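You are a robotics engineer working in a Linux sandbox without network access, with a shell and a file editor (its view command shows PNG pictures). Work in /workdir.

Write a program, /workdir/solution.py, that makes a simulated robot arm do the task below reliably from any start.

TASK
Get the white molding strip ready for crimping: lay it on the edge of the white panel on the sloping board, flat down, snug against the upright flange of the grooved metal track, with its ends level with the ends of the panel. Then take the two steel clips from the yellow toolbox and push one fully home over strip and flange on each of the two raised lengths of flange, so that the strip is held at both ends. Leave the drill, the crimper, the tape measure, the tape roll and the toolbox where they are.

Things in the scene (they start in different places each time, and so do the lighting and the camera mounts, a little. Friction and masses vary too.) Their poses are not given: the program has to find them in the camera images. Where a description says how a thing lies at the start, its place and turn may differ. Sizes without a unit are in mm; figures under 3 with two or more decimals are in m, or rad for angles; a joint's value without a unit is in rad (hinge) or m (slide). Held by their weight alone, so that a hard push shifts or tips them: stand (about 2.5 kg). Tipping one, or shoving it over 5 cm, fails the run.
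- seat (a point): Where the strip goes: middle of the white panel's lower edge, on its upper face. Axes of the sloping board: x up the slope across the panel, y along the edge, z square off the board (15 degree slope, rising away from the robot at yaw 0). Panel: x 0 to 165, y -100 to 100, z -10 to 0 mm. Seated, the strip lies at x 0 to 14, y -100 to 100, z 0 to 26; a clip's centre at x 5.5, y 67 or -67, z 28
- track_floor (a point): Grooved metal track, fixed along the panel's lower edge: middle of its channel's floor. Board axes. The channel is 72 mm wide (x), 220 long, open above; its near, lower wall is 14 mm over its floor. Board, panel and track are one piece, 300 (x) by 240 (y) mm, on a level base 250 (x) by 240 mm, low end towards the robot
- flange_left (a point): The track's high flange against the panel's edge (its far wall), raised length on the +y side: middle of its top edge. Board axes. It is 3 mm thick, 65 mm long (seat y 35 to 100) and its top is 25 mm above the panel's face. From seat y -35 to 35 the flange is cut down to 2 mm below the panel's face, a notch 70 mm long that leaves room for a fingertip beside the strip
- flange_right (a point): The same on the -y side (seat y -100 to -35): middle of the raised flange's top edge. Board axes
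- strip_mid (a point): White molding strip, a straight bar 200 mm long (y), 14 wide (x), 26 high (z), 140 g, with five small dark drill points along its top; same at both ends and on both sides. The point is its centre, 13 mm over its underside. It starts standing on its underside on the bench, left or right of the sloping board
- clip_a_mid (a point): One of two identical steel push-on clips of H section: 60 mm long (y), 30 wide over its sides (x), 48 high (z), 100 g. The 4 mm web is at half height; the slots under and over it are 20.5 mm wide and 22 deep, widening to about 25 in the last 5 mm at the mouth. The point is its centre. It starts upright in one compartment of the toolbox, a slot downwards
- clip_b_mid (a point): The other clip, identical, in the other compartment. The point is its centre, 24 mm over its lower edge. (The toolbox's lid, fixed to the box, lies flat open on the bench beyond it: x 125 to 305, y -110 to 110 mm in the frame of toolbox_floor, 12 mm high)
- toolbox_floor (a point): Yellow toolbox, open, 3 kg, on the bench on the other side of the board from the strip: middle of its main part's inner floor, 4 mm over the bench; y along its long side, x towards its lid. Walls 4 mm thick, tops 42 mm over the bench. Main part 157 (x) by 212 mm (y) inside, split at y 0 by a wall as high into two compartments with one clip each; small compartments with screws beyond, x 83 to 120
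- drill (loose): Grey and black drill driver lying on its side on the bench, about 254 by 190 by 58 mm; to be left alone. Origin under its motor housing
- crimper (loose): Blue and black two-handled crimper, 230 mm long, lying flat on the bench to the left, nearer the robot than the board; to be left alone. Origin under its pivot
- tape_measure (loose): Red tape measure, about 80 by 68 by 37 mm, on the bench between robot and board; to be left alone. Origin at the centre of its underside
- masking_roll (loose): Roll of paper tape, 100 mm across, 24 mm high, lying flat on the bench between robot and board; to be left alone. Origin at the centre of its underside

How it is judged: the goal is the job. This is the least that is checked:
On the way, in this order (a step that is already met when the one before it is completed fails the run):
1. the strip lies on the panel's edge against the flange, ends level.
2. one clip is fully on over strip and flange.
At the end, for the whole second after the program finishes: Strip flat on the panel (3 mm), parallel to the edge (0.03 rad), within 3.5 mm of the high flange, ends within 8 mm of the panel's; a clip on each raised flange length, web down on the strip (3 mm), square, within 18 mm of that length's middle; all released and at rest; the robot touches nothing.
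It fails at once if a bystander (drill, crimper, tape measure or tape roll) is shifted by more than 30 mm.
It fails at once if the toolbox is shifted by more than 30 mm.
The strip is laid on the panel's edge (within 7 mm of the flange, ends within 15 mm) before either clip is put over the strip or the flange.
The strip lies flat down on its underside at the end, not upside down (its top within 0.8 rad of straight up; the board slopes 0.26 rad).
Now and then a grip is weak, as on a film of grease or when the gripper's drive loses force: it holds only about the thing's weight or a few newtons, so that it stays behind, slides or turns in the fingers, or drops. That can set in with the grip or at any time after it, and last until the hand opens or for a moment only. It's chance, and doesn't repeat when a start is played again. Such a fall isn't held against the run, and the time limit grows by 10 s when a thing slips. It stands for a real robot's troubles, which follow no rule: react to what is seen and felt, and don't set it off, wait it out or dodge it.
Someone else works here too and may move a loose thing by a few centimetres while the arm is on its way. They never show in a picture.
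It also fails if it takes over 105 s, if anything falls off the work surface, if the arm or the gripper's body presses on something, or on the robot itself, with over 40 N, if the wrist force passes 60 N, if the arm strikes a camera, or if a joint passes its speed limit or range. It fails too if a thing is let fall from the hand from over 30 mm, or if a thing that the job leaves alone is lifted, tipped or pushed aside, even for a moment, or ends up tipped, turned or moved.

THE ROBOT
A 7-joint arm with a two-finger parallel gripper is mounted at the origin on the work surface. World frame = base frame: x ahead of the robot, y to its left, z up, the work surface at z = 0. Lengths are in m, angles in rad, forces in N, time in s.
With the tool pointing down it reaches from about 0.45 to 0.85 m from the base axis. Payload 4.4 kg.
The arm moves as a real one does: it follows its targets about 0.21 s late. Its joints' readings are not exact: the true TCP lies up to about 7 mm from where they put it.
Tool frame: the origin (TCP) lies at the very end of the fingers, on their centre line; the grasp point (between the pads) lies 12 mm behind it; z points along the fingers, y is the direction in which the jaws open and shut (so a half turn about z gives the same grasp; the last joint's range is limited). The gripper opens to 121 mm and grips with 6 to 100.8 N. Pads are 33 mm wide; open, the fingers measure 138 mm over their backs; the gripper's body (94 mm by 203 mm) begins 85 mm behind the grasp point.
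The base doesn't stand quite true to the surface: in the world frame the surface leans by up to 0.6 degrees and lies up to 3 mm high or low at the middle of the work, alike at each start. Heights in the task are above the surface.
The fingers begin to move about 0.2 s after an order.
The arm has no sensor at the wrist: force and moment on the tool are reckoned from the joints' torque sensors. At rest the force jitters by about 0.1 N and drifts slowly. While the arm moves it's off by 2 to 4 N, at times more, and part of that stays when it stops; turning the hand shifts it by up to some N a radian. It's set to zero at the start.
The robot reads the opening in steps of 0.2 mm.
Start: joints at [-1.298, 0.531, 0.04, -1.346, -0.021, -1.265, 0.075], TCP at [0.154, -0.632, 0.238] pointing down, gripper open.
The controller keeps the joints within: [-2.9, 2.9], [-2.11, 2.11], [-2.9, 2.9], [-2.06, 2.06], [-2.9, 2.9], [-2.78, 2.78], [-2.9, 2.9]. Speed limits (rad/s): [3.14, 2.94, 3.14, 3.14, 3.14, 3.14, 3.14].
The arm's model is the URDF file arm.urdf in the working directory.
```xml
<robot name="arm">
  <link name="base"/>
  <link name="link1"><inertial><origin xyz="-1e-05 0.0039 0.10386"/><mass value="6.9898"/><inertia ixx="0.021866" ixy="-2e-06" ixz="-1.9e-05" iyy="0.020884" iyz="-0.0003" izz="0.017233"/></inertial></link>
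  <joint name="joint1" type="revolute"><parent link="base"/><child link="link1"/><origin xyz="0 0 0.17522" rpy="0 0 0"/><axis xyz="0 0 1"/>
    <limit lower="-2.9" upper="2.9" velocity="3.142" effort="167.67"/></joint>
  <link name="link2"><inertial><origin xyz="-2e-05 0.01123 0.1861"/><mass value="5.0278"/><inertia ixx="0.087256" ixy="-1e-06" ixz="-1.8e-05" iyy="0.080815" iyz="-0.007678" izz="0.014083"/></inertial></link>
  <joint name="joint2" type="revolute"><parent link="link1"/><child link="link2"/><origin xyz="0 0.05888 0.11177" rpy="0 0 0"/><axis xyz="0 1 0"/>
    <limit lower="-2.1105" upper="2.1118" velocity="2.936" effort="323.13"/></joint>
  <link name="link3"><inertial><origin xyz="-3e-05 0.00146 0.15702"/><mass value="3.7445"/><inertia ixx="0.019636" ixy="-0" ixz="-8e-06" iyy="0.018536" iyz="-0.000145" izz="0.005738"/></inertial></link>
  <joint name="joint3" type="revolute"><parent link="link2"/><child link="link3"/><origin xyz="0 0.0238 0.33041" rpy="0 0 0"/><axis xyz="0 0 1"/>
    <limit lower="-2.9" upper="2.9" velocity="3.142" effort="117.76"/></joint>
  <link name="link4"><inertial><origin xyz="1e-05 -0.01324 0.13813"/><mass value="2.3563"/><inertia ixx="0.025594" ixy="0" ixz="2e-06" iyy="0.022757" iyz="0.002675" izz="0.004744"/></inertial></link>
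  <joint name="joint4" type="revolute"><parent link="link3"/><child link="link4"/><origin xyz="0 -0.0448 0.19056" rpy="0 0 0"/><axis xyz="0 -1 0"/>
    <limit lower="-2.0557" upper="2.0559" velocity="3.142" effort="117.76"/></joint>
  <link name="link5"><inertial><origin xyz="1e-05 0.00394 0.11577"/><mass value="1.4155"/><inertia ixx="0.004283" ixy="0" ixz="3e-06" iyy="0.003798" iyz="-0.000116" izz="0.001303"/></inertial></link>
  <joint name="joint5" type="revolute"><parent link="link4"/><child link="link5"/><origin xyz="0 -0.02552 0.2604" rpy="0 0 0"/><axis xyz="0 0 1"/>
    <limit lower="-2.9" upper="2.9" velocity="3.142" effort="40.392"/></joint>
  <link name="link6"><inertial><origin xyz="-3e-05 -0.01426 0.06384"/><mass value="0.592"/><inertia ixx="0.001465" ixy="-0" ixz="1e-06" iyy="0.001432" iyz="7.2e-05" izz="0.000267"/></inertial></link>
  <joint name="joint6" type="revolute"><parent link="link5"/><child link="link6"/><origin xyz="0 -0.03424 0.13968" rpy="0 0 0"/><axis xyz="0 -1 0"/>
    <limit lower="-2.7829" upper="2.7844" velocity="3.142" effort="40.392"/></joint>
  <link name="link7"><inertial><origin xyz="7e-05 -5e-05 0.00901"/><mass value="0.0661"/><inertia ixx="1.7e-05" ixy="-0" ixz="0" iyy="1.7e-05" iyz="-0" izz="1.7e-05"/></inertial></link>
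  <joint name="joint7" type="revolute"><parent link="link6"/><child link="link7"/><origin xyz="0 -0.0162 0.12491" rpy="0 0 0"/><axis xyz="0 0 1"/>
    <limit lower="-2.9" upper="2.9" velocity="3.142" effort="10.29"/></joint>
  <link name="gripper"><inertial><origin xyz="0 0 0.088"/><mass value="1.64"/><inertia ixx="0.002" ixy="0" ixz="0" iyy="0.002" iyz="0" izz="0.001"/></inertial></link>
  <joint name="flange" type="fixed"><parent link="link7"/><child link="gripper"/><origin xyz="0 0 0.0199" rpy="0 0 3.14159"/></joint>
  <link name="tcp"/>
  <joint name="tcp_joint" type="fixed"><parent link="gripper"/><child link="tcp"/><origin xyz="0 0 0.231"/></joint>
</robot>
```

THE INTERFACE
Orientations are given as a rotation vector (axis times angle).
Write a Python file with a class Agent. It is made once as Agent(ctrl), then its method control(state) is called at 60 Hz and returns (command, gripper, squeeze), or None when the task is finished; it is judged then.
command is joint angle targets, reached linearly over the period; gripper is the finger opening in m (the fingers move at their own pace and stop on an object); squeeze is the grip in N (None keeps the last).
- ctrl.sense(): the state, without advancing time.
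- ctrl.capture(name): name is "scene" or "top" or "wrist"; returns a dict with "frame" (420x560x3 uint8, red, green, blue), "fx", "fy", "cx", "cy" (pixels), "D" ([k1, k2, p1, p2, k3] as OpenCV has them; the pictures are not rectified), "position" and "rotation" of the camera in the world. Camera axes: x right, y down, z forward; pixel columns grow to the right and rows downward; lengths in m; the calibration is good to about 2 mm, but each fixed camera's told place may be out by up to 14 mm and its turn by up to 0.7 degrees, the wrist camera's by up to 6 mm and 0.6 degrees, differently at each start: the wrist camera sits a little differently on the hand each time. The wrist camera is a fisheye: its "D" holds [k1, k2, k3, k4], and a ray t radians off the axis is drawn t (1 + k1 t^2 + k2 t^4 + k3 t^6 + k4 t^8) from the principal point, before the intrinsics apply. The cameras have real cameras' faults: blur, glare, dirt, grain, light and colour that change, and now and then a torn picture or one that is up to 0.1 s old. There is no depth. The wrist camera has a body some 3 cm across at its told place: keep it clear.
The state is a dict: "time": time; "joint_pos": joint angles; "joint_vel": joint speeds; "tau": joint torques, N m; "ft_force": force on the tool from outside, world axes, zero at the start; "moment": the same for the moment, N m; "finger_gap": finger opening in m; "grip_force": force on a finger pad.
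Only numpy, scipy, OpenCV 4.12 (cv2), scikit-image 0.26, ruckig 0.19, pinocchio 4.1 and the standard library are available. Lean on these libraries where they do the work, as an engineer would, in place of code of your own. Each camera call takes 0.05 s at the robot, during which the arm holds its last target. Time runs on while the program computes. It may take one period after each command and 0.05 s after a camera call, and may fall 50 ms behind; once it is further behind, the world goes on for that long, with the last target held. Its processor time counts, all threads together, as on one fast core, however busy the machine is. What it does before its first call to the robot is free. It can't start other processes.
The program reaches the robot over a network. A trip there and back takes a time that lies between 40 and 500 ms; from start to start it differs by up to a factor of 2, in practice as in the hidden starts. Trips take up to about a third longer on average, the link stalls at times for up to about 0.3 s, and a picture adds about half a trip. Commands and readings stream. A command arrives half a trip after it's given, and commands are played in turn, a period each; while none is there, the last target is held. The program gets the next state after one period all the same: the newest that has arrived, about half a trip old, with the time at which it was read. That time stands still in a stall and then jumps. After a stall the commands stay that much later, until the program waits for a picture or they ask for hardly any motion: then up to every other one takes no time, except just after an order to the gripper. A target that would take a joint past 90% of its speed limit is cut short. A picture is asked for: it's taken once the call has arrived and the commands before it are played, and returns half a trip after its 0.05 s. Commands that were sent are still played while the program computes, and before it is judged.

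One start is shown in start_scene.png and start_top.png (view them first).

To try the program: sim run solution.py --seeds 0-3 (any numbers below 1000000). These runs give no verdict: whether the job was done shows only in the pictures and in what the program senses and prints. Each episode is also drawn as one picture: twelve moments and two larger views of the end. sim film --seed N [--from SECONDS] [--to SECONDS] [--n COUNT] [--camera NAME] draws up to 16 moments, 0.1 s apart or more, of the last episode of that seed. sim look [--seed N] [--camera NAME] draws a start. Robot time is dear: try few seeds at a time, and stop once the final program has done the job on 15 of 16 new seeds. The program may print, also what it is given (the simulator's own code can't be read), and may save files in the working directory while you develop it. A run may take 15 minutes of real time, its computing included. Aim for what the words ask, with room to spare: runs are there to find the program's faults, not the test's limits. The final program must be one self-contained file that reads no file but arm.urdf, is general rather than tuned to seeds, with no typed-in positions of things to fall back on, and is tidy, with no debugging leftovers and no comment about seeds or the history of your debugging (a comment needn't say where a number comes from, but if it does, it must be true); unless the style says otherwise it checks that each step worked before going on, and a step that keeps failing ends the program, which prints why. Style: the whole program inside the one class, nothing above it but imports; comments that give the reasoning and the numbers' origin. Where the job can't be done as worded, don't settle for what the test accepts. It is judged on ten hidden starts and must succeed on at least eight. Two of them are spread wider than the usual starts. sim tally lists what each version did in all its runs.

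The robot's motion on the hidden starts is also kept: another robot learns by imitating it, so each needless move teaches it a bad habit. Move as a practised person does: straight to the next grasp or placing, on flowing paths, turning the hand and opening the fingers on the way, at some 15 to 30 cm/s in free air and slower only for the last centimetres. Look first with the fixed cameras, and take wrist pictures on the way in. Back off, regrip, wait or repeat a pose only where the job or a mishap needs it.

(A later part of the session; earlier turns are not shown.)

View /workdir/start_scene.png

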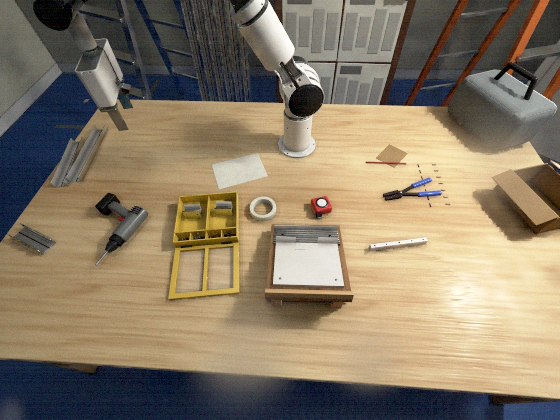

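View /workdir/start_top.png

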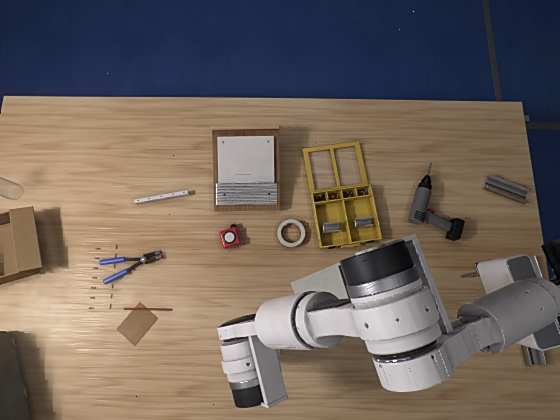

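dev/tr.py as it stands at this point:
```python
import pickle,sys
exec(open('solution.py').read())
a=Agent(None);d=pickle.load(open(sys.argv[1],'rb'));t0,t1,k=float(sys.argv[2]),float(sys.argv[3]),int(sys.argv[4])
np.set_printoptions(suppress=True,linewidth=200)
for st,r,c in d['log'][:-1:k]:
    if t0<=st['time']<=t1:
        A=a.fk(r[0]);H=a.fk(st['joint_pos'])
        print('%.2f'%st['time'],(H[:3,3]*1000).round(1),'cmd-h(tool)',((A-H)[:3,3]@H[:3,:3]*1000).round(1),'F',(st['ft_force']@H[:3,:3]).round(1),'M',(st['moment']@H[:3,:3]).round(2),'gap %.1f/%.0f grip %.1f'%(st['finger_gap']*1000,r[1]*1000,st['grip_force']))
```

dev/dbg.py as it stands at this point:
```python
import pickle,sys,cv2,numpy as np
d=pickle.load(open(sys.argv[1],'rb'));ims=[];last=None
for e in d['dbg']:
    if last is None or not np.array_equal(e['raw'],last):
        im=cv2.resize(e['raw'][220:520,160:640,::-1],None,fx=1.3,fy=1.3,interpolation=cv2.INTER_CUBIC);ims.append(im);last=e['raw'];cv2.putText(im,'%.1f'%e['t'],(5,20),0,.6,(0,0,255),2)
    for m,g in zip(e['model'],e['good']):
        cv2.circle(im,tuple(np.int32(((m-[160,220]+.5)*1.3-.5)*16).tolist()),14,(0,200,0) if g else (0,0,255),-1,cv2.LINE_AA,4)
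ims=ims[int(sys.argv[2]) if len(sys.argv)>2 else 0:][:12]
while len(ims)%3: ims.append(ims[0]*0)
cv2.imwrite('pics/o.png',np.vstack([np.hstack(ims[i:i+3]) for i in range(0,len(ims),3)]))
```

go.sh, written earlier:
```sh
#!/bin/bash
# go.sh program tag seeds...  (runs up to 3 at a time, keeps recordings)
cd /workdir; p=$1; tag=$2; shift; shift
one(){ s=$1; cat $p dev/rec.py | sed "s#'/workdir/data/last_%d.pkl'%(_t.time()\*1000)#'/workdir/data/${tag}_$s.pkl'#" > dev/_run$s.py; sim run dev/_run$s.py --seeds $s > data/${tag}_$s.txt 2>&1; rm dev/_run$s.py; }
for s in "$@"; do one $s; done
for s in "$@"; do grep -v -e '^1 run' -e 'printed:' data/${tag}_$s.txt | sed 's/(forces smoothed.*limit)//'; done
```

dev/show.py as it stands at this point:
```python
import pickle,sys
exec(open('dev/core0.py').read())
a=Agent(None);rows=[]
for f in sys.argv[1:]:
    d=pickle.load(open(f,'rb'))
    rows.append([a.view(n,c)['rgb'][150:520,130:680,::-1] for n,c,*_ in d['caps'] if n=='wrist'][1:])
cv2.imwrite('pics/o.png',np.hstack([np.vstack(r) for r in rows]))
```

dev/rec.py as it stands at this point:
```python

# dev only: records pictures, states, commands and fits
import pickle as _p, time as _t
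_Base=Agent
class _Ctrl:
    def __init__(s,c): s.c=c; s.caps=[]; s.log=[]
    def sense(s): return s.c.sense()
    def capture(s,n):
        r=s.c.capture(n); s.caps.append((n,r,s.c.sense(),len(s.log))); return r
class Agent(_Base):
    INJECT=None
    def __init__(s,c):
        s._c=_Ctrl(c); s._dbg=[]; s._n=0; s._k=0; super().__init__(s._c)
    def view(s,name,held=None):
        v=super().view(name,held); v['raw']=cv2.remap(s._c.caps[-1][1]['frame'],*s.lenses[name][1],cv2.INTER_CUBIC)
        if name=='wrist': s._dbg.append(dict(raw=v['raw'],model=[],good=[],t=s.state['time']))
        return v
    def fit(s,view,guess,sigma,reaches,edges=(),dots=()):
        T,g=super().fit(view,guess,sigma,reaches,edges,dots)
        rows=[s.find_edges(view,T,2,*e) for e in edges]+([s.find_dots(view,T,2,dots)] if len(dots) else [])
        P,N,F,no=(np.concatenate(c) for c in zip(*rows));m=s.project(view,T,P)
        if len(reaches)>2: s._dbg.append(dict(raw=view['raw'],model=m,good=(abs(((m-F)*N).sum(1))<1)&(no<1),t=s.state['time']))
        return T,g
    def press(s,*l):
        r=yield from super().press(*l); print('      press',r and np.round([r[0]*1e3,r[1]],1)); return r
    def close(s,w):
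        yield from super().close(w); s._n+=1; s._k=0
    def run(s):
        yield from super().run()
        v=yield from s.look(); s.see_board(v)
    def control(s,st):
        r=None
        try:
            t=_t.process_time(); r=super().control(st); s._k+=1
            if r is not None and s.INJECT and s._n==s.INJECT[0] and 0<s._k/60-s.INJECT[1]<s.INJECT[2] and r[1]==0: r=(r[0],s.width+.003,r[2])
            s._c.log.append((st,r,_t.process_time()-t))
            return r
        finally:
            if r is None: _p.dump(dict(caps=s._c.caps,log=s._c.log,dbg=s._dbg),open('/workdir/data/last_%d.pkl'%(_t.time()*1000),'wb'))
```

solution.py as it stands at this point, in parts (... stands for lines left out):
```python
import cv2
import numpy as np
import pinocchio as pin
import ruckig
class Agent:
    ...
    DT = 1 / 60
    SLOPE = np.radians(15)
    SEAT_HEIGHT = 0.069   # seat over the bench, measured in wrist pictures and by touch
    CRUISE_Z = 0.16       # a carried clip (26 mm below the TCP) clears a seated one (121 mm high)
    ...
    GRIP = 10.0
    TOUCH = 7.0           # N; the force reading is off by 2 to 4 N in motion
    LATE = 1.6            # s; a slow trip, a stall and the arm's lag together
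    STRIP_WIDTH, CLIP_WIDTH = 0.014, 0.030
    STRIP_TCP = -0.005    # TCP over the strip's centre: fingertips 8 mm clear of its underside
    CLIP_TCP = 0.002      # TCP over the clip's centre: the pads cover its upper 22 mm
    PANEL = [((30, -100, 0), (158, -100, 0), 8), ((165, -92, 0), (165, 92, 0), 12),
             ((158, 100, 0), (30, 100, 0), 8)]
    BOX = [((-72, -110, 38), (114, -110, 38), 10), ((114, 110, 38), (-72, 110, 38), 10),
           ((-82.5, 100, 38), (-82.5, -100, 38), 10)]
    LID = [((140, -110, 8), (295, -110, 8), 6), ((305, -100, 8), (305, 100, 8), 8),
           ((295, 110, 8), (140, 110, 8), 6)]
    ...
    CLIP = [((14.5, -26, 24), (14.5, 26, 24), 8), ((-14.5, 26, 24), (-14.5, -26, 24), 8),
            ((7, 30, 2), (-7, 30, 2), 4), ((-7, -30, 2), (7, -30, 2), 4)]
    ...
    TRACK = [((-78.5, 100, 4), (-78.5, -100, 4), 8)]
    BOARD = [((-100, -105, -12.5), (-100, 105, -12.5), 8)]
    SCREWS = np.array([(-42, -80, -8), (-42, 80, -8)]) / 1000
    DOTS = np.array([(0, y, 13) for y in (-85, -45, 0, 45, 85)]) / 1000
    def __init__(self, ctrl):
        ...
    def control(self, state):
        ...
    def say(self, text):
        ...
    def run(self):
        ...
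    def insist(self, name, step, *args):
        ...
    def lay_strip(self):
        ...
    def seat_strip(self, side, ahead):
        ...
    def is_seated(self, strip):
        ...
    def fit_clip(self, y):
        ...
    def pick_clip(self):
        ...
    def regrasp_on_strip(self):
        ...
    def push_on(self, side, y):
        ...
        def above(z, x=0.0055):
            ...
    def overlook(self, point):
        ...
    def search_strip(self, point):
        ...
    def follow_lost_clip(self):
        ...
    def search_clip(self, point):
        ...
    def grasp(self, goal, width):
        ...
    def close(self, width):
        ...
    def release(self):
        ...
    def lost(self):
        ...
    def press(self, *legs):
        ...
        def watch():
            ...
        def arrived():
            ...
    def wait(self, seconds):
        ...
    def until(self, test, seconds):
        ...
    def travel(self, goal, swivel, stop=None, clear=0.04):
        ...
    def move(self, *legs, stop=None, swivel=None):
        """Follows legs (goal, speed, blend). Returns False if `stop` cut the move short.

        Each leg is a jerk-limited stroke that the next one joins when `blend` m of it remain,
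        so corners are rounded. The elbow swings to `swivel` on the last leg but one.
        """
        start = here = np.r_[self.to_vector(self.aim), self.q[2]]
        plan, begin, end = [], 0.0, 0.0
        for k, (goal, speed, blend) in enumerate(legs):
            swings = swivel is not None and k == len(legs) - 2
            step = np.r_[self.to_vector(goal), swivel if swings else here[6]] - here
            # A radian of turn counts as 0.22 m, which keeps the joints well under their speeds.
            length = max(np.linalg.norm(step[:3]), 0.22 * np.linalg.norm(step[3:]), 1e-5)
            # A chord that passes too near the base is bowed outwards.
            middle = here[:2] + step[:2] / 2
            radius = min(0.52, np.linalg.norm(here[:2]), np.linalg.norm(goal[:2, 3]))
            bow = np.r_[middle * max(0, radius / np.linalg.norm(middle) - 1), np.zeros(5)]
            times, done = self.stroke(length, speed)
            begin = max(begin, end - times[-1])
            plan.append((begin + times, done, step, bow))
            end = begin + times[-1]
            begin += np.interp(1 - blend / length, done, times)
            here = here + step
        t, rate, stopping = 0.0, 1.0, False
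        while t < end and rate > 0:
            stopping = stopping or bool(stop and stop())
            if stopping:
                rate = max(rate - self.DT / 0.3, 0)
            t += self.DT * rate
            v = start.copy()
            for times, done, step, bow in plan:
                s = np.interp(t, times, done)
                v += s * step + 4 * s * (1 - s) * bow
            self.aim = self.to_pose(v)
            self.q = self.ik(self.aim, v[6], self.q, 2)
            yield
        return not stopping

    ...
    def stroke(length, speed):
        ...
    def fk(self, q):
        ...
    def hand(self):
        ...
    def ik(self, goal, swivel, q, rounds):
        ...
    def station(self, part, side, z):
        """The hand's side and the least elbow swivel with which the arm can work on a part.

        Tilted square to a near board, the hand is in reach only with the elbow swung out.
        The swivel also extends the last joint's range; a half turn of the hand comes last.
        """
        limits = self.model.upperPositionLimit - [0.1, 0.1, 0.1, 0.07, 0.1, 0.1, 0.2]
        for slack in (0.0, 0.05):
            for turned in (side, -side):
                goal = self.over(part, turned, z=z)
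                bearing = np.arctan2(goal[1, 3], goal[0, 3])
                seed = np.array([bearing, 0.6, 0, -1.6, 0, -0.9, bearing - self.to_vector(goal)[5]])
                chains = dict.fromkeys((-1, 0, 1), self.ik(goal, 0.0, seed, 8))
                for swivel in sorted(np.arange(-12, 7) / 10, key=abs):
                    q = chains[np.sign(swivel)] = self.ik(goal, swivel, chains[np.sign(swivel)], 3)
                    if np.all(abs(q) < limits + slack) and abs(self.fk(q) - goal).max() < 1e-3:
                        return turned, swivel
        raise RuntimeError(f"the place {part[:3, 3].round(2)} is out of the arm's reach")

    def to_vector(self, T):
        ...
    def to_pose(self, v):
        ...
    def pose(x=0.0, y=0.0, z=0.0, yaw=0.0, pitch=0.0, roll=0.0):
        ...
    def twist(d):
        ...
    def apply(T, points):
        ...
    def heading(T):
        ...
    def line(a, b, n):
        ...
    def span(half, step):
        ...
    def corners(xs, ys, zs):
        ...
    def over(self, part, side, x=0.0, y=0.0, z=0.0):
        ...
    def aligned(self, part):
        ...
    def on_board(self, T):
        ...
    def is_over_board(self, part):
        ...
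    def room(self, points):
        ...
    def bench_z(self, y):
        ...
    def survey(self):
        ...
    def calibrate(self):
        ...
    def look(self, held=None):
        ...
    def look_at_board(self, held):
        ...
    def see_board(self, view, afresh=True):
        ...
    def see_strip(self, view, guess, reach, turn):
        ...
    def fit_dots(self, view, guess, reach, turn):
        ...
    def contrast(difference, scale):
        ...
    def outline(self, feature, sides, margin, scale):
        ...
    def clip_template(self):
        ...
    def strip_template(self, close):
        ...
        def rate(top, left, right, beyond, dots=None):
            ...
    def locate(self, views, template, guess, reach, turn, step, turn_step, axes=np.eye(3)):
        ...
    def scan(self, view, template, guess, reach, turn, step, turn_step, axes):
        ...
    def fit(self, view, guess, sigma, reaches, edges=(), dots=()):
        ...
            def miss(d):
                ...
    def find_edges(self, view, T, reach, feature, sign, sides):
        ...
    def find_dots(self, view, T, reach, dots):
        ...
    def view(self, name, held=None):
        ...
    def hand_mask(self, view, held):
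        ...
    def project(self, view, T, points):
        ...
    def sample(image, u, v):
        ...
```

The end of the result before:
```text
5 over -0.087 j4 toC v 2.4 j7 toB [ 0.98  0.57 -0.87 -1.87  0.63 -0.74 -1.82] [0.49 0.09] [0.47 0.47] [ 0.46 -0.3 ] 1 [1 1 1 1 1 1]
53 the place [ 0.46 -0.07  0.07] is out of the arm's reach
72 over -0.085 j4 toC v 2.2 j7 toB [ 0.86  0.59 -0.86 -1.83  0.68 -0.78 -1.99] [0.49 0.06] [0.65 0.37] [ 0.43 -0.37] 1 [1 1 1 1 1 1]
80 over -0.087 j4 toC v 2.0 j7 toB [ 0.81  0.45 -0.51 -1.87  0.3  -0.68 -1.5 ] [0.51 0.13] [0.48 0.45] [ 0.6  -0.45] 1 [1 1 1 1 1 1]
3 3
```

```bash
cd /workdir; sed -i 's/0.22 \* np.linalg.norm(step\[3:\]), 1e-5/0.22 * abs(step[3:]).sum(), 1e-5/' solution.py; python dev/t9.py; cat > dev/t10.py <<'E'
exec(open('dev/t8.py').read().split("for f in")[0]);ims=[]
for f,gain in(('look_0',1),('look_0',1.15),('look_0',1.3),('a_0',1.3),('a_0',1.45),('a_0',1.6)):
    caps=pickle.load(open(f'data/{f}.pkl','rb'))['caps']
    c=C();c.gain=1;c.noise=0;a=Agent(c);c.cur={n:r for n,r,*_ in caps[:3]};a.state=c.st=caps[0][2];a.survey(),a.calibrate();c.gain=gain
    def V(i,h=None): c.cur={'wrist':caps[i][1]};c.st=caps[i][2];return a.view('wrist',h)
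    v=V(3);S=a.see_strip(v,a.strip,.07,.5)
    if gain in(1,1.3) and S is not None: S0=S
    print(f,gain,None if S is None else S[:3,3]*1e3,a.sample(v['dots'],*a.project(v,S0,a.DOTS).T[:,None])[0]*100)
    ims.append(cv2.remap(c.capture('wrist')['frame'],*a.lenses['wrist'][1],cv2.INTER_CUBIC)[220:,260:560,::-1])
    if f=='look_0': v=V(4);print(a.see_board(v),a.board[:3,3]*1e3,a.heading(a.board)*1e3)
cv2.imwrite('pics/o.png',np.hstack(ims))
E
python dev/t10.py
```

View /workdir/pics/o.png

```text
53 the place [ 0.46 -0.07  0.07] is out of the arm's reach
0 3
look_0 1 [468.6 438.3   8.7] [27.7 21.8 18.2 12.1  3.3]
True [640.4 -82.9  66.9] -166.08054646303353
look_0 1.15 [468.6 438.3   8.6] [27.3 18.6 14.   7.5  0. ]
True [640.5 -83.   67.4] -167.12900700195786
look_0 1.3 [468.7 438.3   9. ] [23.3 14.2  9.7  4.1  0. ]
True [640.9 -83.1  66.8] -171.07159714623447
a_0 1.3 [468.  437.7   8.2] [ nan 21.5 25.3 31.2 27.5]
a_0 1.45 [468.  437.7   8.2] [ nan 19.1 22.6 28.4 24.5]
a_0 1.6 [468.  437.7   8.2] [ nan 15.4 19.3 24.9 21.2]
```

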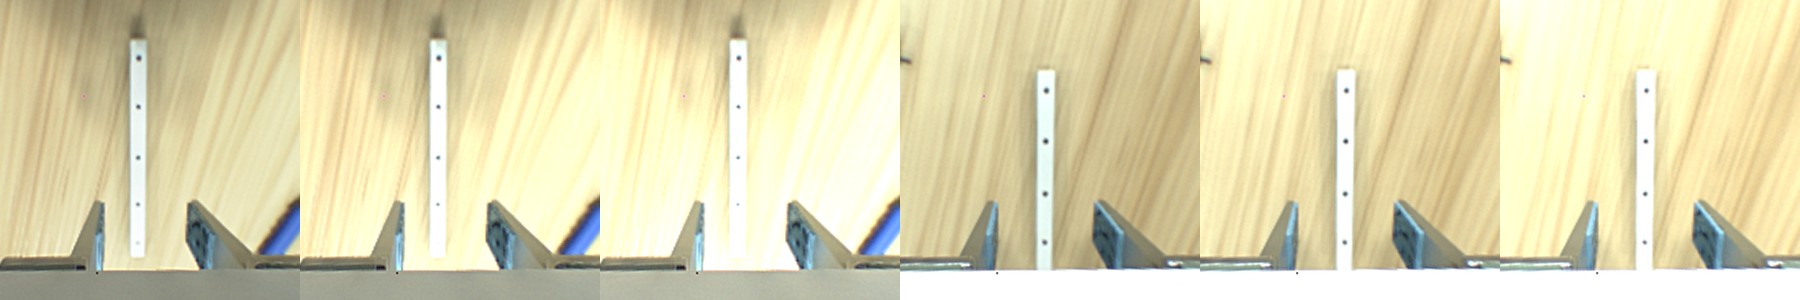

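```bash
cd /workdir; sed -i 's/for slack in (0.0, 0.05):/for slack in (0.0, 0.04, 0.065):/' solution.py; time dev/go.sh solution.py d 9 10 11 12 13 14 | grep -v drawn
cat > dev/ends.py <<'E'
import pickle,sys,cv2,numpy as np
ims=[]
for f in sys.argv[1:]:
    d=pickle.load(open(f,'rb'));im=cv2.resize(d['dbg'][-1]['raw'][210:490,310:490,::-1],None,fx=1.7,fy=1.7,interpolation=cv2.INTER_CUBIC);cv2.putText(im,f[5:-4],(5,20),0,.6,(0,0,255),2);ims.append(im)
while len(ims)%6: ims.append(ims[0]*0)
cv2.imwrite('pics/o.png',np.vstack([np.hstack(ims[i:i+6]) for i in range(0,len(ims),6)]))
E
python dev/ends.py data/d_*.pkl
```

View /workdir/pics/o.png

```text
seed 9: ran (34.97 s, 0.49 s of it while the program computed)
  peaks : {'wrist_N': 18.36, 'joint_speed': 0.46}; upsets: ['strip was moved 22 mm at 3.7 s']
          press [ 3.4 16.5]
     11.5 s  strip seated: -0.7 mm off the flange, ends -0.3 mm out, skew -0.005
          press [ 5.9 19.7]
     21.6 s  clip home at y = -67 mm, pushed with 20 N
          press [ 6.8 21.2]
     31.8 s  clip home at y = 67 mm, pushed with 21 N
     32.8 s  done
seed 10: ran (41.04 s, 0.68 s of it while the program computed)
  peaks : {'wrist_N': 21.23, 'joint_speed': 0.36}
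      9.0 s  laying the strip: it slipped from the fingers
          press [ 1.1 11.1]
     17.9 s  strip seated: -1.0 mm off the flange, ends 0.1 mm out, skew 0.001
          press [ 8.8 21.8]
     27.9 s  clip home at y = 67 mm, pushed with 22 N
          press [ 9.5 18.8]
     37.9 s  clip home at y = -67 mm, pushed with 19 N
     38.9 s  done
seed 11: ran (33.89 s, 0.62 s of it while the program computed)
  peaks : {'wrist_N': 18.93, 'joint_speed': 0.32}
          press [2.4 8.7]
     11.4 s  strip seated: -0.9 mm off the flange, ends 0.2 mm out, skew -0.001
          press [ 8.8 21.9]
     21.0 s  clip home at y = -67 mm, pushed with 22 N
          press [ 5.1 19.9]
     30.8 s  clip home at y = 67 mm, pushed with 20 N
     31.8 s  done
seed 12: ran (35.85 s, 0.53 s of it while the program computed)
  peaks : {'wrist_N': 20.49, 'joint_speed': 0.38}
          press [ 2.3 20.5]
     13.0 s  strip seated: 0.3 mm off the flange, ends 0.4 mm out, skew -0.002
          press [ 7.6 21.2]
     22.7 s  clip home at y = 67 mm, pushed with 21 N
          press [ 5.8 20.4]
     32.7 s  clip home at y = -67 mm, pushed with 20 N
     33.7 s  done
seed 13: ran (38.33 s, 0.52 s of it while the program computed)
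  peaks : {'wrist_N': 23.12, 'joint_speed': 0.28}; upsets: ['strip was moved 32 mm at 5.1 s']
          press [ 3.4 16.2]
     13.7 s  strip seated: 0.3 mm off the flange, ends -0.0 mm out, skew 0.000
          press [ 3.8 11. ]
     24.5 s  clip home at y = 67 mm, pushed with 11 N
          press [ 5.6 22.5]
     35.1 s  clip home at y = -67 mm, pushed with 22 N
     36.1 s  done
seed 14: ran (34.81 s, 0.61 s of it while the program computed)
  peaks : {'wrist_N': 21.82, 'joint_speed': 0.21}
          press [ 2.6 19.1]
     12.0 s  strip seated: 0.2 mm off the flange, ends -0.3 mm out, skew 0.002
          press [ 5.5 20.7]
     21.9 s  clip home at y = -67 mm, pushed with 21 N
          press [ 5.1 21.5]
     31.7 s  clip home at y = 67 mm, pushed with 22 N
     32.7 s  done

real	3m44.686s
user	0m0.226s
sys	0m0.055s
```

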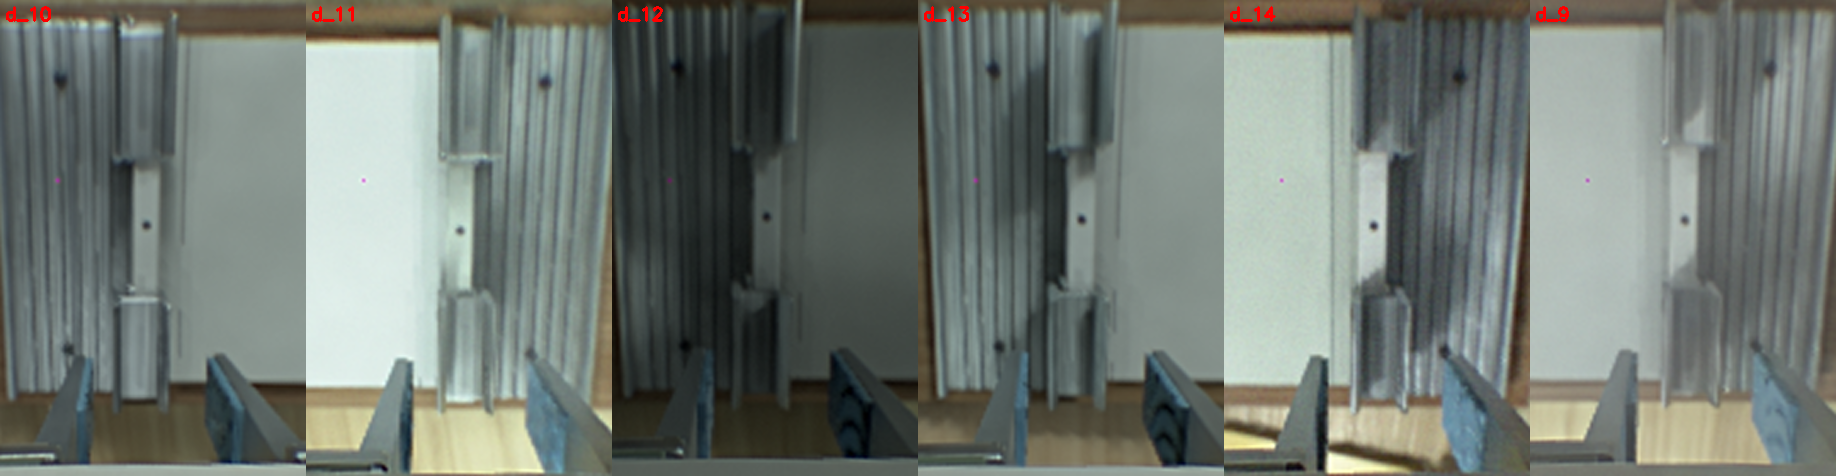

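```bash
cd /workdir; python dev/tr.py data/d_10.pkl 7.2 10.5 8; python dev/tr.py data/d_10.pkl 26.2 28 4; python dev/dbg.py data/d_10.pkl
cat > dev/t11.py <<'E'
import pickle,glob
exec(open('solution.py').read())
np.set_printoptions(suppress=True,linewidth=200,precision=1)
a=Agent(None)
for f in sorted(glob.glob('data/d_*.pkl')):
    L=pickle.load(open(f,'rb'))['log'];out=[];prev=False
    for st,r,_ in L[:-1]:
        g=st['grip_force']>5
        if g!=prev: out.append(a.fk(st['joint_pos'])[:3,3]*1e3)
        prev=g
    print(f,*out, 'cpu',np.sort([c for *_,c in L])[-12:].round(2)*1000)
E
python dev/t11.py
```

View /workdir/pics/o.png

```text
7.33 [478.7 329.   33.5] cmd-h(tool) [ 0.7 -0.5 29.3] F [-0.6  3.3 -1. ] M [ 0.21  0.06 -0.26] gap 44.0/0 grip 0.0
7.46 [478.1 329.3  20.2] cmd-h(tool) [ 0.2 -0.1 16. ] F [-1.3  4.3 -0.1] M [ 0.38  0.14 -0.31] gap 44.0/0 grip 0.0
7.58 [477.6 328.9   9.7] cmd-h(tool) [0.3 0.6 5.5] F [-1.3  2.2  1.4] M [ 0.29  0.25 -0.09] gap 44.0/0 grip 0.0
7.71 [477.7 329.    5.6] cmd-h(tool) [0.3 0.4 1.4] F [-3.   3.7  0.5] M [ 0.39  0.33 -0.05] gap 44.0/0 grip 0.0
7.85 [478.2 329.4   5. ] cmd-h(tool) [ 0.1 -0.2  0.8] F [-2.5  3.5  1.2] M [ 0.5   0.46 -0.07] gap 31.3/0 grip 0.0
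7.99 [478.3 329.4   4.9] cmd-h(tool) [ 0.2 -0.3  0.6] F [-2.5  1.9 -3.8] M [0.39 0.21 0.04] gap 13.9/0 grip 10.0
8.11 [478.3 329.4   4.9] cmd-h(tool) [ 0.1 -0.3 -3.2] F [-2.5  1.5 -5.8] M [0.48 0.15 0.04] gap 13.9/0 grip 10.0
8.26 [478.3 329.5   4.5] cmd-h(tool) [  0.1  -0.3 -19.9] F [-1.7  3.  -1.4] M [ 0.1   0.13 -0.08] gap 13.9/0 grip 10.0
8.38 [478.3 329.5   4.3] cmd-h(tool) [  0.1  -0.3 -47.4] F [-2.3  3.7 -2.2] M [-0.05  0.1  -0.04] gap 13.9/0 grip 10.0
8.53 [476.9 328.4   6.7] cmd-h(tool) [  0.4   1.2 -74.4] F [-1.9  1.5  2.1] M [0.2 0.2 0. ] gap 13.9/0 grip 10.0
8.67 [476.8 328.3  20.7] cmd-h(tool) [ -2.5   0.4 -89.7] F [-1.3  3.4  1.2] M [ 0.23  0.07 -0.24] gap 13.7/0 grip 9.9
8.79 [477.9 329.2  43.1] cmd-h(tool) [-12.1  -3.1 -90. ] F [-2.1  1.8  1.3] M [0.23 0.37 0.12] gap 1.1/0 grip 0.0
8.93 [478.4 329.6  71. ] cmd-h(tool) [-18.7  -5.3 -70.9] F [-2.8  3.2 -0.8] M [0.18 0.23 0.01] gap 0.5/0 grip 0.0
9.03 [478.5 329.1  92.5] cmd-h(tool) [-18.7  -5.1 -49.3] F [-3.4  2.5 -1.8] M [-0.01  0.33  0.28] gap 0.5/70 grip 0.0
9.18 [480.2 321.8 122.8] cmd-h(tool) [-11.4  -3.  -11.3] F [-2.4  3.1  0.4] M [ 0.5   0.47 -0.04] gap 0.5/70 grip 0.0
9.27 [481.2 316.6 132.9] cmd-h(tool) [-6.3 -1.  19.7] F [-0.6  2.7  0.8] M [ 0.58  0.26 -0.32] gap 0.5/70 grip 0.0
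9.47 [481.5 311.1 139.8] cmd-h(tool) [-0.9  1.8 52.9] F [-1.4  2.9  0.8] M [ 0.4   0.23 -0.18] gap 5.1/70 grip 0.0
9.60 [482.3 311.1 134.9] cmd-h(tool) [-0.6  2.  70.3] F [-0.9  3.1 -0.2] M [ 0.49  0.27 -0.26] gap 25.0/70 grip 0.0
9.72 [482.9 311.2 120.4] cmd-h(tool) [-0.8  2.3 65.3] F [-1.9  2.1 -2.5] M [0.01 0.06 0.05] gap 44.2/70 grip 0.0
9.84 [483.6 311.2  98.4] cmd-h(tool) [-0.7  2.3 44.2] F [-0.8  3.7 -1.5] M [ 0.18 -0.04 -0.32] gap 64.4/70 grip 0.0
9.99 [484.5 310.9  73.4] cmd-h(tool) [-0.3  1.8 19.2] F [-1.8  0.8  1. ] M [0.08 0.24 0.14] gap 69.7/70 grip 0.0
10.12 [485.2 310.7  60. ] cmd-h(tool) [0.1 1.2 5.8] F [-1.7  2.6  1.4] M [ 0.3   0.26 -0.05] gap 70.0/70 grip 0.0
26.21 [521.5 109.9 133.2] cmd-h(tool) [ 0.4 -4.  15.8] F [-0.9  5.2  1.2] M [ 1.06  0.18 -0.49] gap 29.9/0 grip 10.0
26.27 [520.9 110.1 131. ] cmd-h(tool) [ 0.3 -2.8 16.1] F [-2.6  4.1  2.1] M [ 1.08  0.42 -0.14] gap 29.9/0 grip 10.0
26.27 [520.9 110.1 131. ] cmd-h(tool) [ 0.3 -2.8 18.4] F [-2.6  4.1  2.1] M [ 1.08  0.42 -0.14] gap 29.9/0 grip 10.0
26.27 [520.9 110.1 131. ] cmd-h(tool) [ 0.3 -2.8 20.8] F [-2.6  4.1  2.1] M [ 1.08  0.42 -0.14] gap 29.9/0 grip 10.0
26.48 [520.3 110.8 123.1] cmd-h(tool) [-0.3 -0.1 15.6] F [-1.9  3.4  1.3] M [ 0.87  0.24 -0.17] gap 29.9/0 grip 10.0
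26.53 [520.5 111.  121.3] cmd-h(tool) [-0.5  0.1 16.2] F [-0.5  5.4  1.6] M [ 1.11  0.21 -0.56] gap 29.9/0 grip 10.0
26.59 [520.6 111.1 120. ] cmd-h(tool) [-0.6  0.3 17.2] F [-1.6  3.   1.4] M [ 0.89  0.25 -0.18] gap 29.9/0 grip 10.0
26.68 [521.2 111.1 118.5] cmd-h(tool) [-0.7  0.1 17.9] F [-1.4  2.7  2.4] M [ 1.02  0.39 -0.17] gap 29.9/0 grip 10.0
26.74 [521.7 111.  117.2] cmd-h(tool) [-0.6 -0.  18.9] F [-1.4  2.8  1.2] M [ 0.83  0.24 -0.16] gap 29.9/0 grip 10.0
26.81 [522.3 110.8 115.3] cmd-h(tool) [-0.5 -0.1 19.3] F [-0.6  2.1  0.1] M [ 0.58  0.01 -0.16] gap 29.9/0 grip 10.0
26.88 [522.7 110.6 113.2] cmd-h(tool) [-0.4 -0.  19.3] F [-2.7  2.   0.7] M [0.68 0.27 0.09] gap 29.9/0 grip 10.0
26.93 [523.2 110.4 111.2] cmd-h(tool) [-0.2 -0.  18.3] F [-2.5  3.1  1.2] M [ 0.83  0.33 -0.03] gap 29.9/0 grip 10.0
27.00 [523.7 110.1 108.9] cmd-h(tool) [-0.1  0.  16.1] F [-0.1  1.1  2.4] M [ 0.81  0.22 -0.13] gap 29.9/0 grip 10.0
27.07 [524.3 110.  106.6] cmd-h(tool) [ 0.   0.  13.7] F [-2.2  2.   0.4] M [0.63 0.19 0.07] gap 29.9/0 grip 10.0
27.14 [525.  109.9 104.1] cmd-h(tool) [ 0.   0.  11.1] F [-1.6  4.7  0.9] M [ 0.94  0.18 -0.36] gap 29.9/0 grip 10.0
27.18 [525.3 109.8 103. ] cmd-h(tool) [ 0.1 -0.  10. ] F [0.  4.4 0.9] M [ 0.96  0.04 -0.55] gap 29.9/0 grip 10.0
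27.24 [525.9 109.7 101. ] cmd-h(tool) [ 0.1 -0.1  7.8] F [ -1.8   2.3 -20.9] M [ 1.36  0.52 -0.08] gap 29.9/0 grip 10.0
27.35 [526.6 109.6  98. ] cmd-h(tool) [ 0.1 -0.1  4.8] F [ -2.2   0.6 -20.7] M [1.17 0.35 0.03] gap 29.9/0 grip 10.0
27.40 [527.  109.5  96.8] cmd-h(tool) [ 0.2 -0.1  3.5] F [ -0.4   0.4 -19.1] M [ 1.29  0.36 -0.18] gap 29.9/50 grip 10.0
27.47 [527.3 109.4  95.6] cmd-h(tool) [ 0.2 -0.1  2.2] F [  0.5   0.7 -19.3] M [ 1.21  0.31 -0.27] gap 29.9/50 grip 10.0
27.52 [527.5 109.4  94.9] cmd-h(tool) [ 0.2 -0.2  1.6] F [ -0.5   3.2 -19.5] M [ 1.45  0.36 -0.49] gap 29.9/50 grip 10.0
27.56 [527.6 109.4  94.7] cmd-h(tool) [ 0.2 -0.2  1.3] F [ -0.7   2.5 -19.3] M [ 1.4   0.36 -0.35] gap 29.9/50 grip 10.0
27.62 [527.6 109.4  94.5] cmd-h(tool) [ 0.2 -0.1  1.1] F [ -1.1   1.5 -19.6] M [ 1.29  0.29 -0.22] gap 29.9/50 grip 10.0
27.74 [527.7 109.4  94.3] cmd-h(tool) [ 0.2 -0.2  0.9] F [ -1.5   2.4 -19.8] M [ 1.41  0.25 -0.31] gap 29.9/50 grip 10.0
27.81 [527.7 109.4  94.3] cmd-h(tool) [ 0.2 -0.2  0.9] F [ -1.3   2.5 -21. ] M [ 1.43  0.31 -0.34] gap 29.9/50 grip 10.0
27.88 [527.9 109.3  94.1] cmd-h(tool) [ 0.2 -0.3  0.7] F [-1.7  5.  -1. ] M [ 0.84  0.22 -0.3 ] gap 32.7/70 grip 0.0
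27.93 [528.  109.1  93.8] cmd-h(tool) [ 0.4 -0.4 -0.2] F [-0.5  4.5  1.1] M [ 0.96  0.2  -0.39] gap 40.1/70 grip 0.0
27.93 [528.  109.1  93.8] cmd-h(tool) [ 0.4 -0.4 -2.5] F [-0.5  4.5  1.1] M [ 0.96  0.2  -0.39] gap 40.1/70 grip 0.0
27.93 [528.  109.1  93.8] cmd-h(tool) [ 0.4 -0.4 -8. ] F [-0.5  4.5  1.1] M [ 0.96  0.2  -0.39] gap 40.1/70 grip 0.0
27.93 [528.  109.1  93.8] cmd-h(tool) [  0.4  -0.4 -16.9] F [-0.5  4.5  1.1] M [ 0.96  0.2  -0.39] gap 40.1/70 grip 0.0
data/d_10.pkl [478.3 329.4   4.9] [477.  328.4  23.3] [476.5 328.6   4.7] [524.9  41.8  75.9] [ 498.9 -256.    33.4] [527.7 109.4  94.2] [ 473.7 -351.    33.4] [511.5 -25.9  93.8] cpu [  0.  10.  50.  50.  50.  60.  60.  60.  80.  80.  80. 440.]
data/d_11.pkl [ 577.  -271.8    6.8] [547.5  40.7  75.2] [410.2 332.5  28.5] [531.1 -25.3  91.9] [389.8 450.2  25.3] [551.9 107.4  91.9] cpu [  0.   0.   0.  50.  50.  50.  50.  60.  60.  60.  60. 640.]
data/d_12.pkl [533.7 392.2   4.9] [496.  130.1  75.7] [ 521.6 -205.7   30.8] [496.9 197.6  92.7] [ 497.9 -311.8   30.2] [482.5  63.6  94.5] cpu [  0.   0.  10.  50.  50.  50.  50.  60.  60.  60.  70. 460.]
data/d_13.pkl [402.6 344.7   4.5] [691.3 104.9  72. ] [ 504.5 -288.7   27.5] [692.5 173.4  93.1] [ 554.5 -384.8   29.8] [680.8  38.4  93.4] cpu [  0.   0.   0.  50.  50.  50.  50.  50.  50.  60.  60. 510.]
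data/d_14.pkl [ 590.2 -299.1    6.8] [703.9  68.2  74.8] [536.9 306.3  26.4] [706.    0.4  93.2] [530.9 423.4  26.3] [690.7 134.4  92.7] cpu [  0.   0.   0.  50.  50.  50.  50.  50.  60.  60.  70. 430.]
data/d_9.pkl [ 603.5 -267.6    7.5] [512.4   5.7  74.9] [516.1 365.9  27.2] [511.9 -62.3  93.7] [533.1 462.1  27.6] [501.1  72.1  92.9] cpu [  0.   0.   0.  50.  50.  50.  50.  50.  60.  60.  80. 430.]
```

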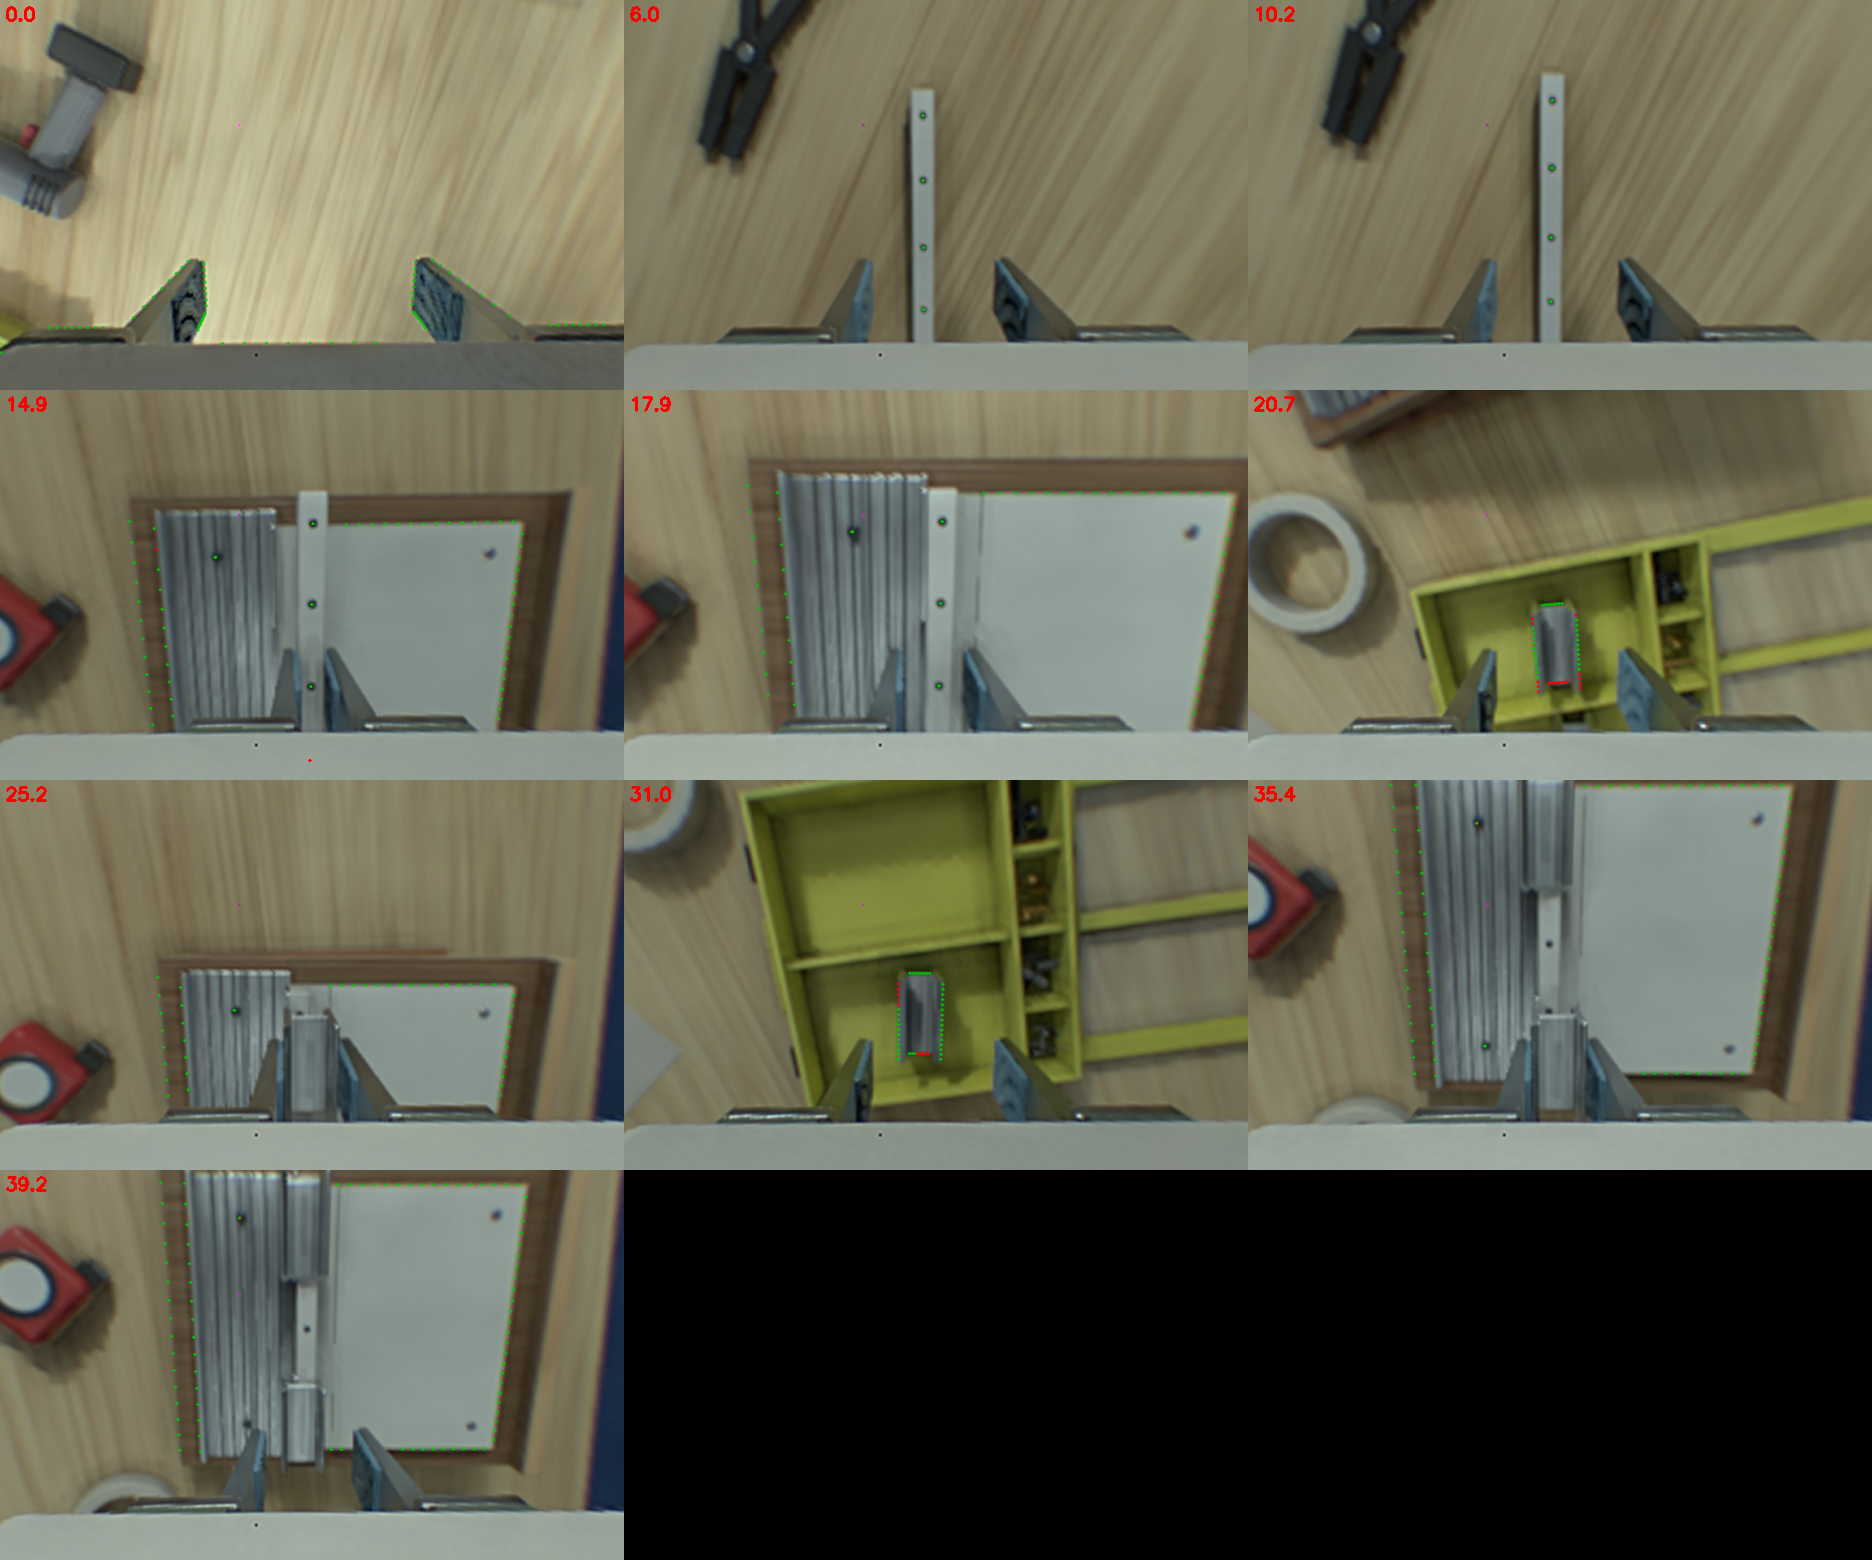

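```bash
cd /workdir; python - <<'E'
s=open('dev/rec.py').read()
s=s.replace("s.INJECT and s._n==s.INJECT[0] and 0<s._k/60-s.INJECT[1]<s.INJECT[2] and","s.INJECT and s._n in s.INJECT and 0<s._k/60-s.INJECT[s._n]<.3 and").replace("s.width+.003","s.width+.001")
open('dev/rec.py','w').write(s)
s=open('dev/go.sh').read().replace('| sed "','| sed "s/INJECT=None/INJECT=${INJ:-None}/; ')
open('dev/go.sh','w').write(s)
E
INJ='{1:0.9,3:0.6}' dev/go.sh solution.py i 15 | grep -v drawn;  INJ='{1:2.3,3:2.2}' dev/go.sh solution.py i 16| grep -v drawn; INJ='{2:1.1}' dev/go.sh solution.py i 17| grep -v drawn
cat > dev/lastv.py <<'E'
import pickle,sys,cv2,numpy as np
ims=[]
for f in sys.argv[1:]:
    d=pickle.load(open(f,'rb'));im=d['dbg'][-1]['raw'][140:,80:700,::-1].copy();cv2.putText(im,f[5:-4],(5,20),0,.6,(0,0,255),2);ims.append(im)
while len(ims)%3: ims.append(ims[0]*0)
cv2.imwrite('pics/o.png',np.vstack([np.hstack(ims[i:i+3]) for i in range(0,len(ims),3)]))
E
python dev/lastv.py data/i_*.pkl
```

View /workdir/pics/o.png

```text
seed 15: ran (13.04 s, 0.56 s of it while the program computed)
  peaks : {'wrist_N': 7.52, 'joint_speed': 0.4}
     10.9 s  giving up: the strip is lost, or no longer stands on its underside
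seed 16: ran (49.83 s, 0.78 s of it while the program computed)
  peaks : {'wrist_N': 21.35, 'joint_speed': 0.45}; upsets: ['strip was moved 20 mm at 4.9 s']
          press None
     13.1 s  laying the strip: it slipped from the fingers
          press [ 2.7 18.9]
     20.5 s  strip seated: 0.3 mm off the flange, ends 0.2 mm out, skew 0.002
          press None
     28.7 s  fitting a clip: it slipped from the fingers
          press [-0.   1.1]
     34.0 s  fitting a clip: the push met no resistance
          press [ 6.8 20.4]
     36.6 s  clip home at y = 67 mm, pushed with 20 N
          press [ 4.5 22.5]
     46.7 s  clip home at y = -67 mm, pushed with 23 N
     47.7 s  done
seed 17: ran (22.43 s, 0.39 s of it while the program computed)
  peaks : {'wrist_N': 14.04, 'joint_speed': 0.27}
          press [ 1.1 12.7]
     11.3 s  strip seated: -1.1 mm off the flange, ends -0.2 mm out, skew -0.002
     20.6 s  giving up: the clip is lost, or no longer stands upright
```

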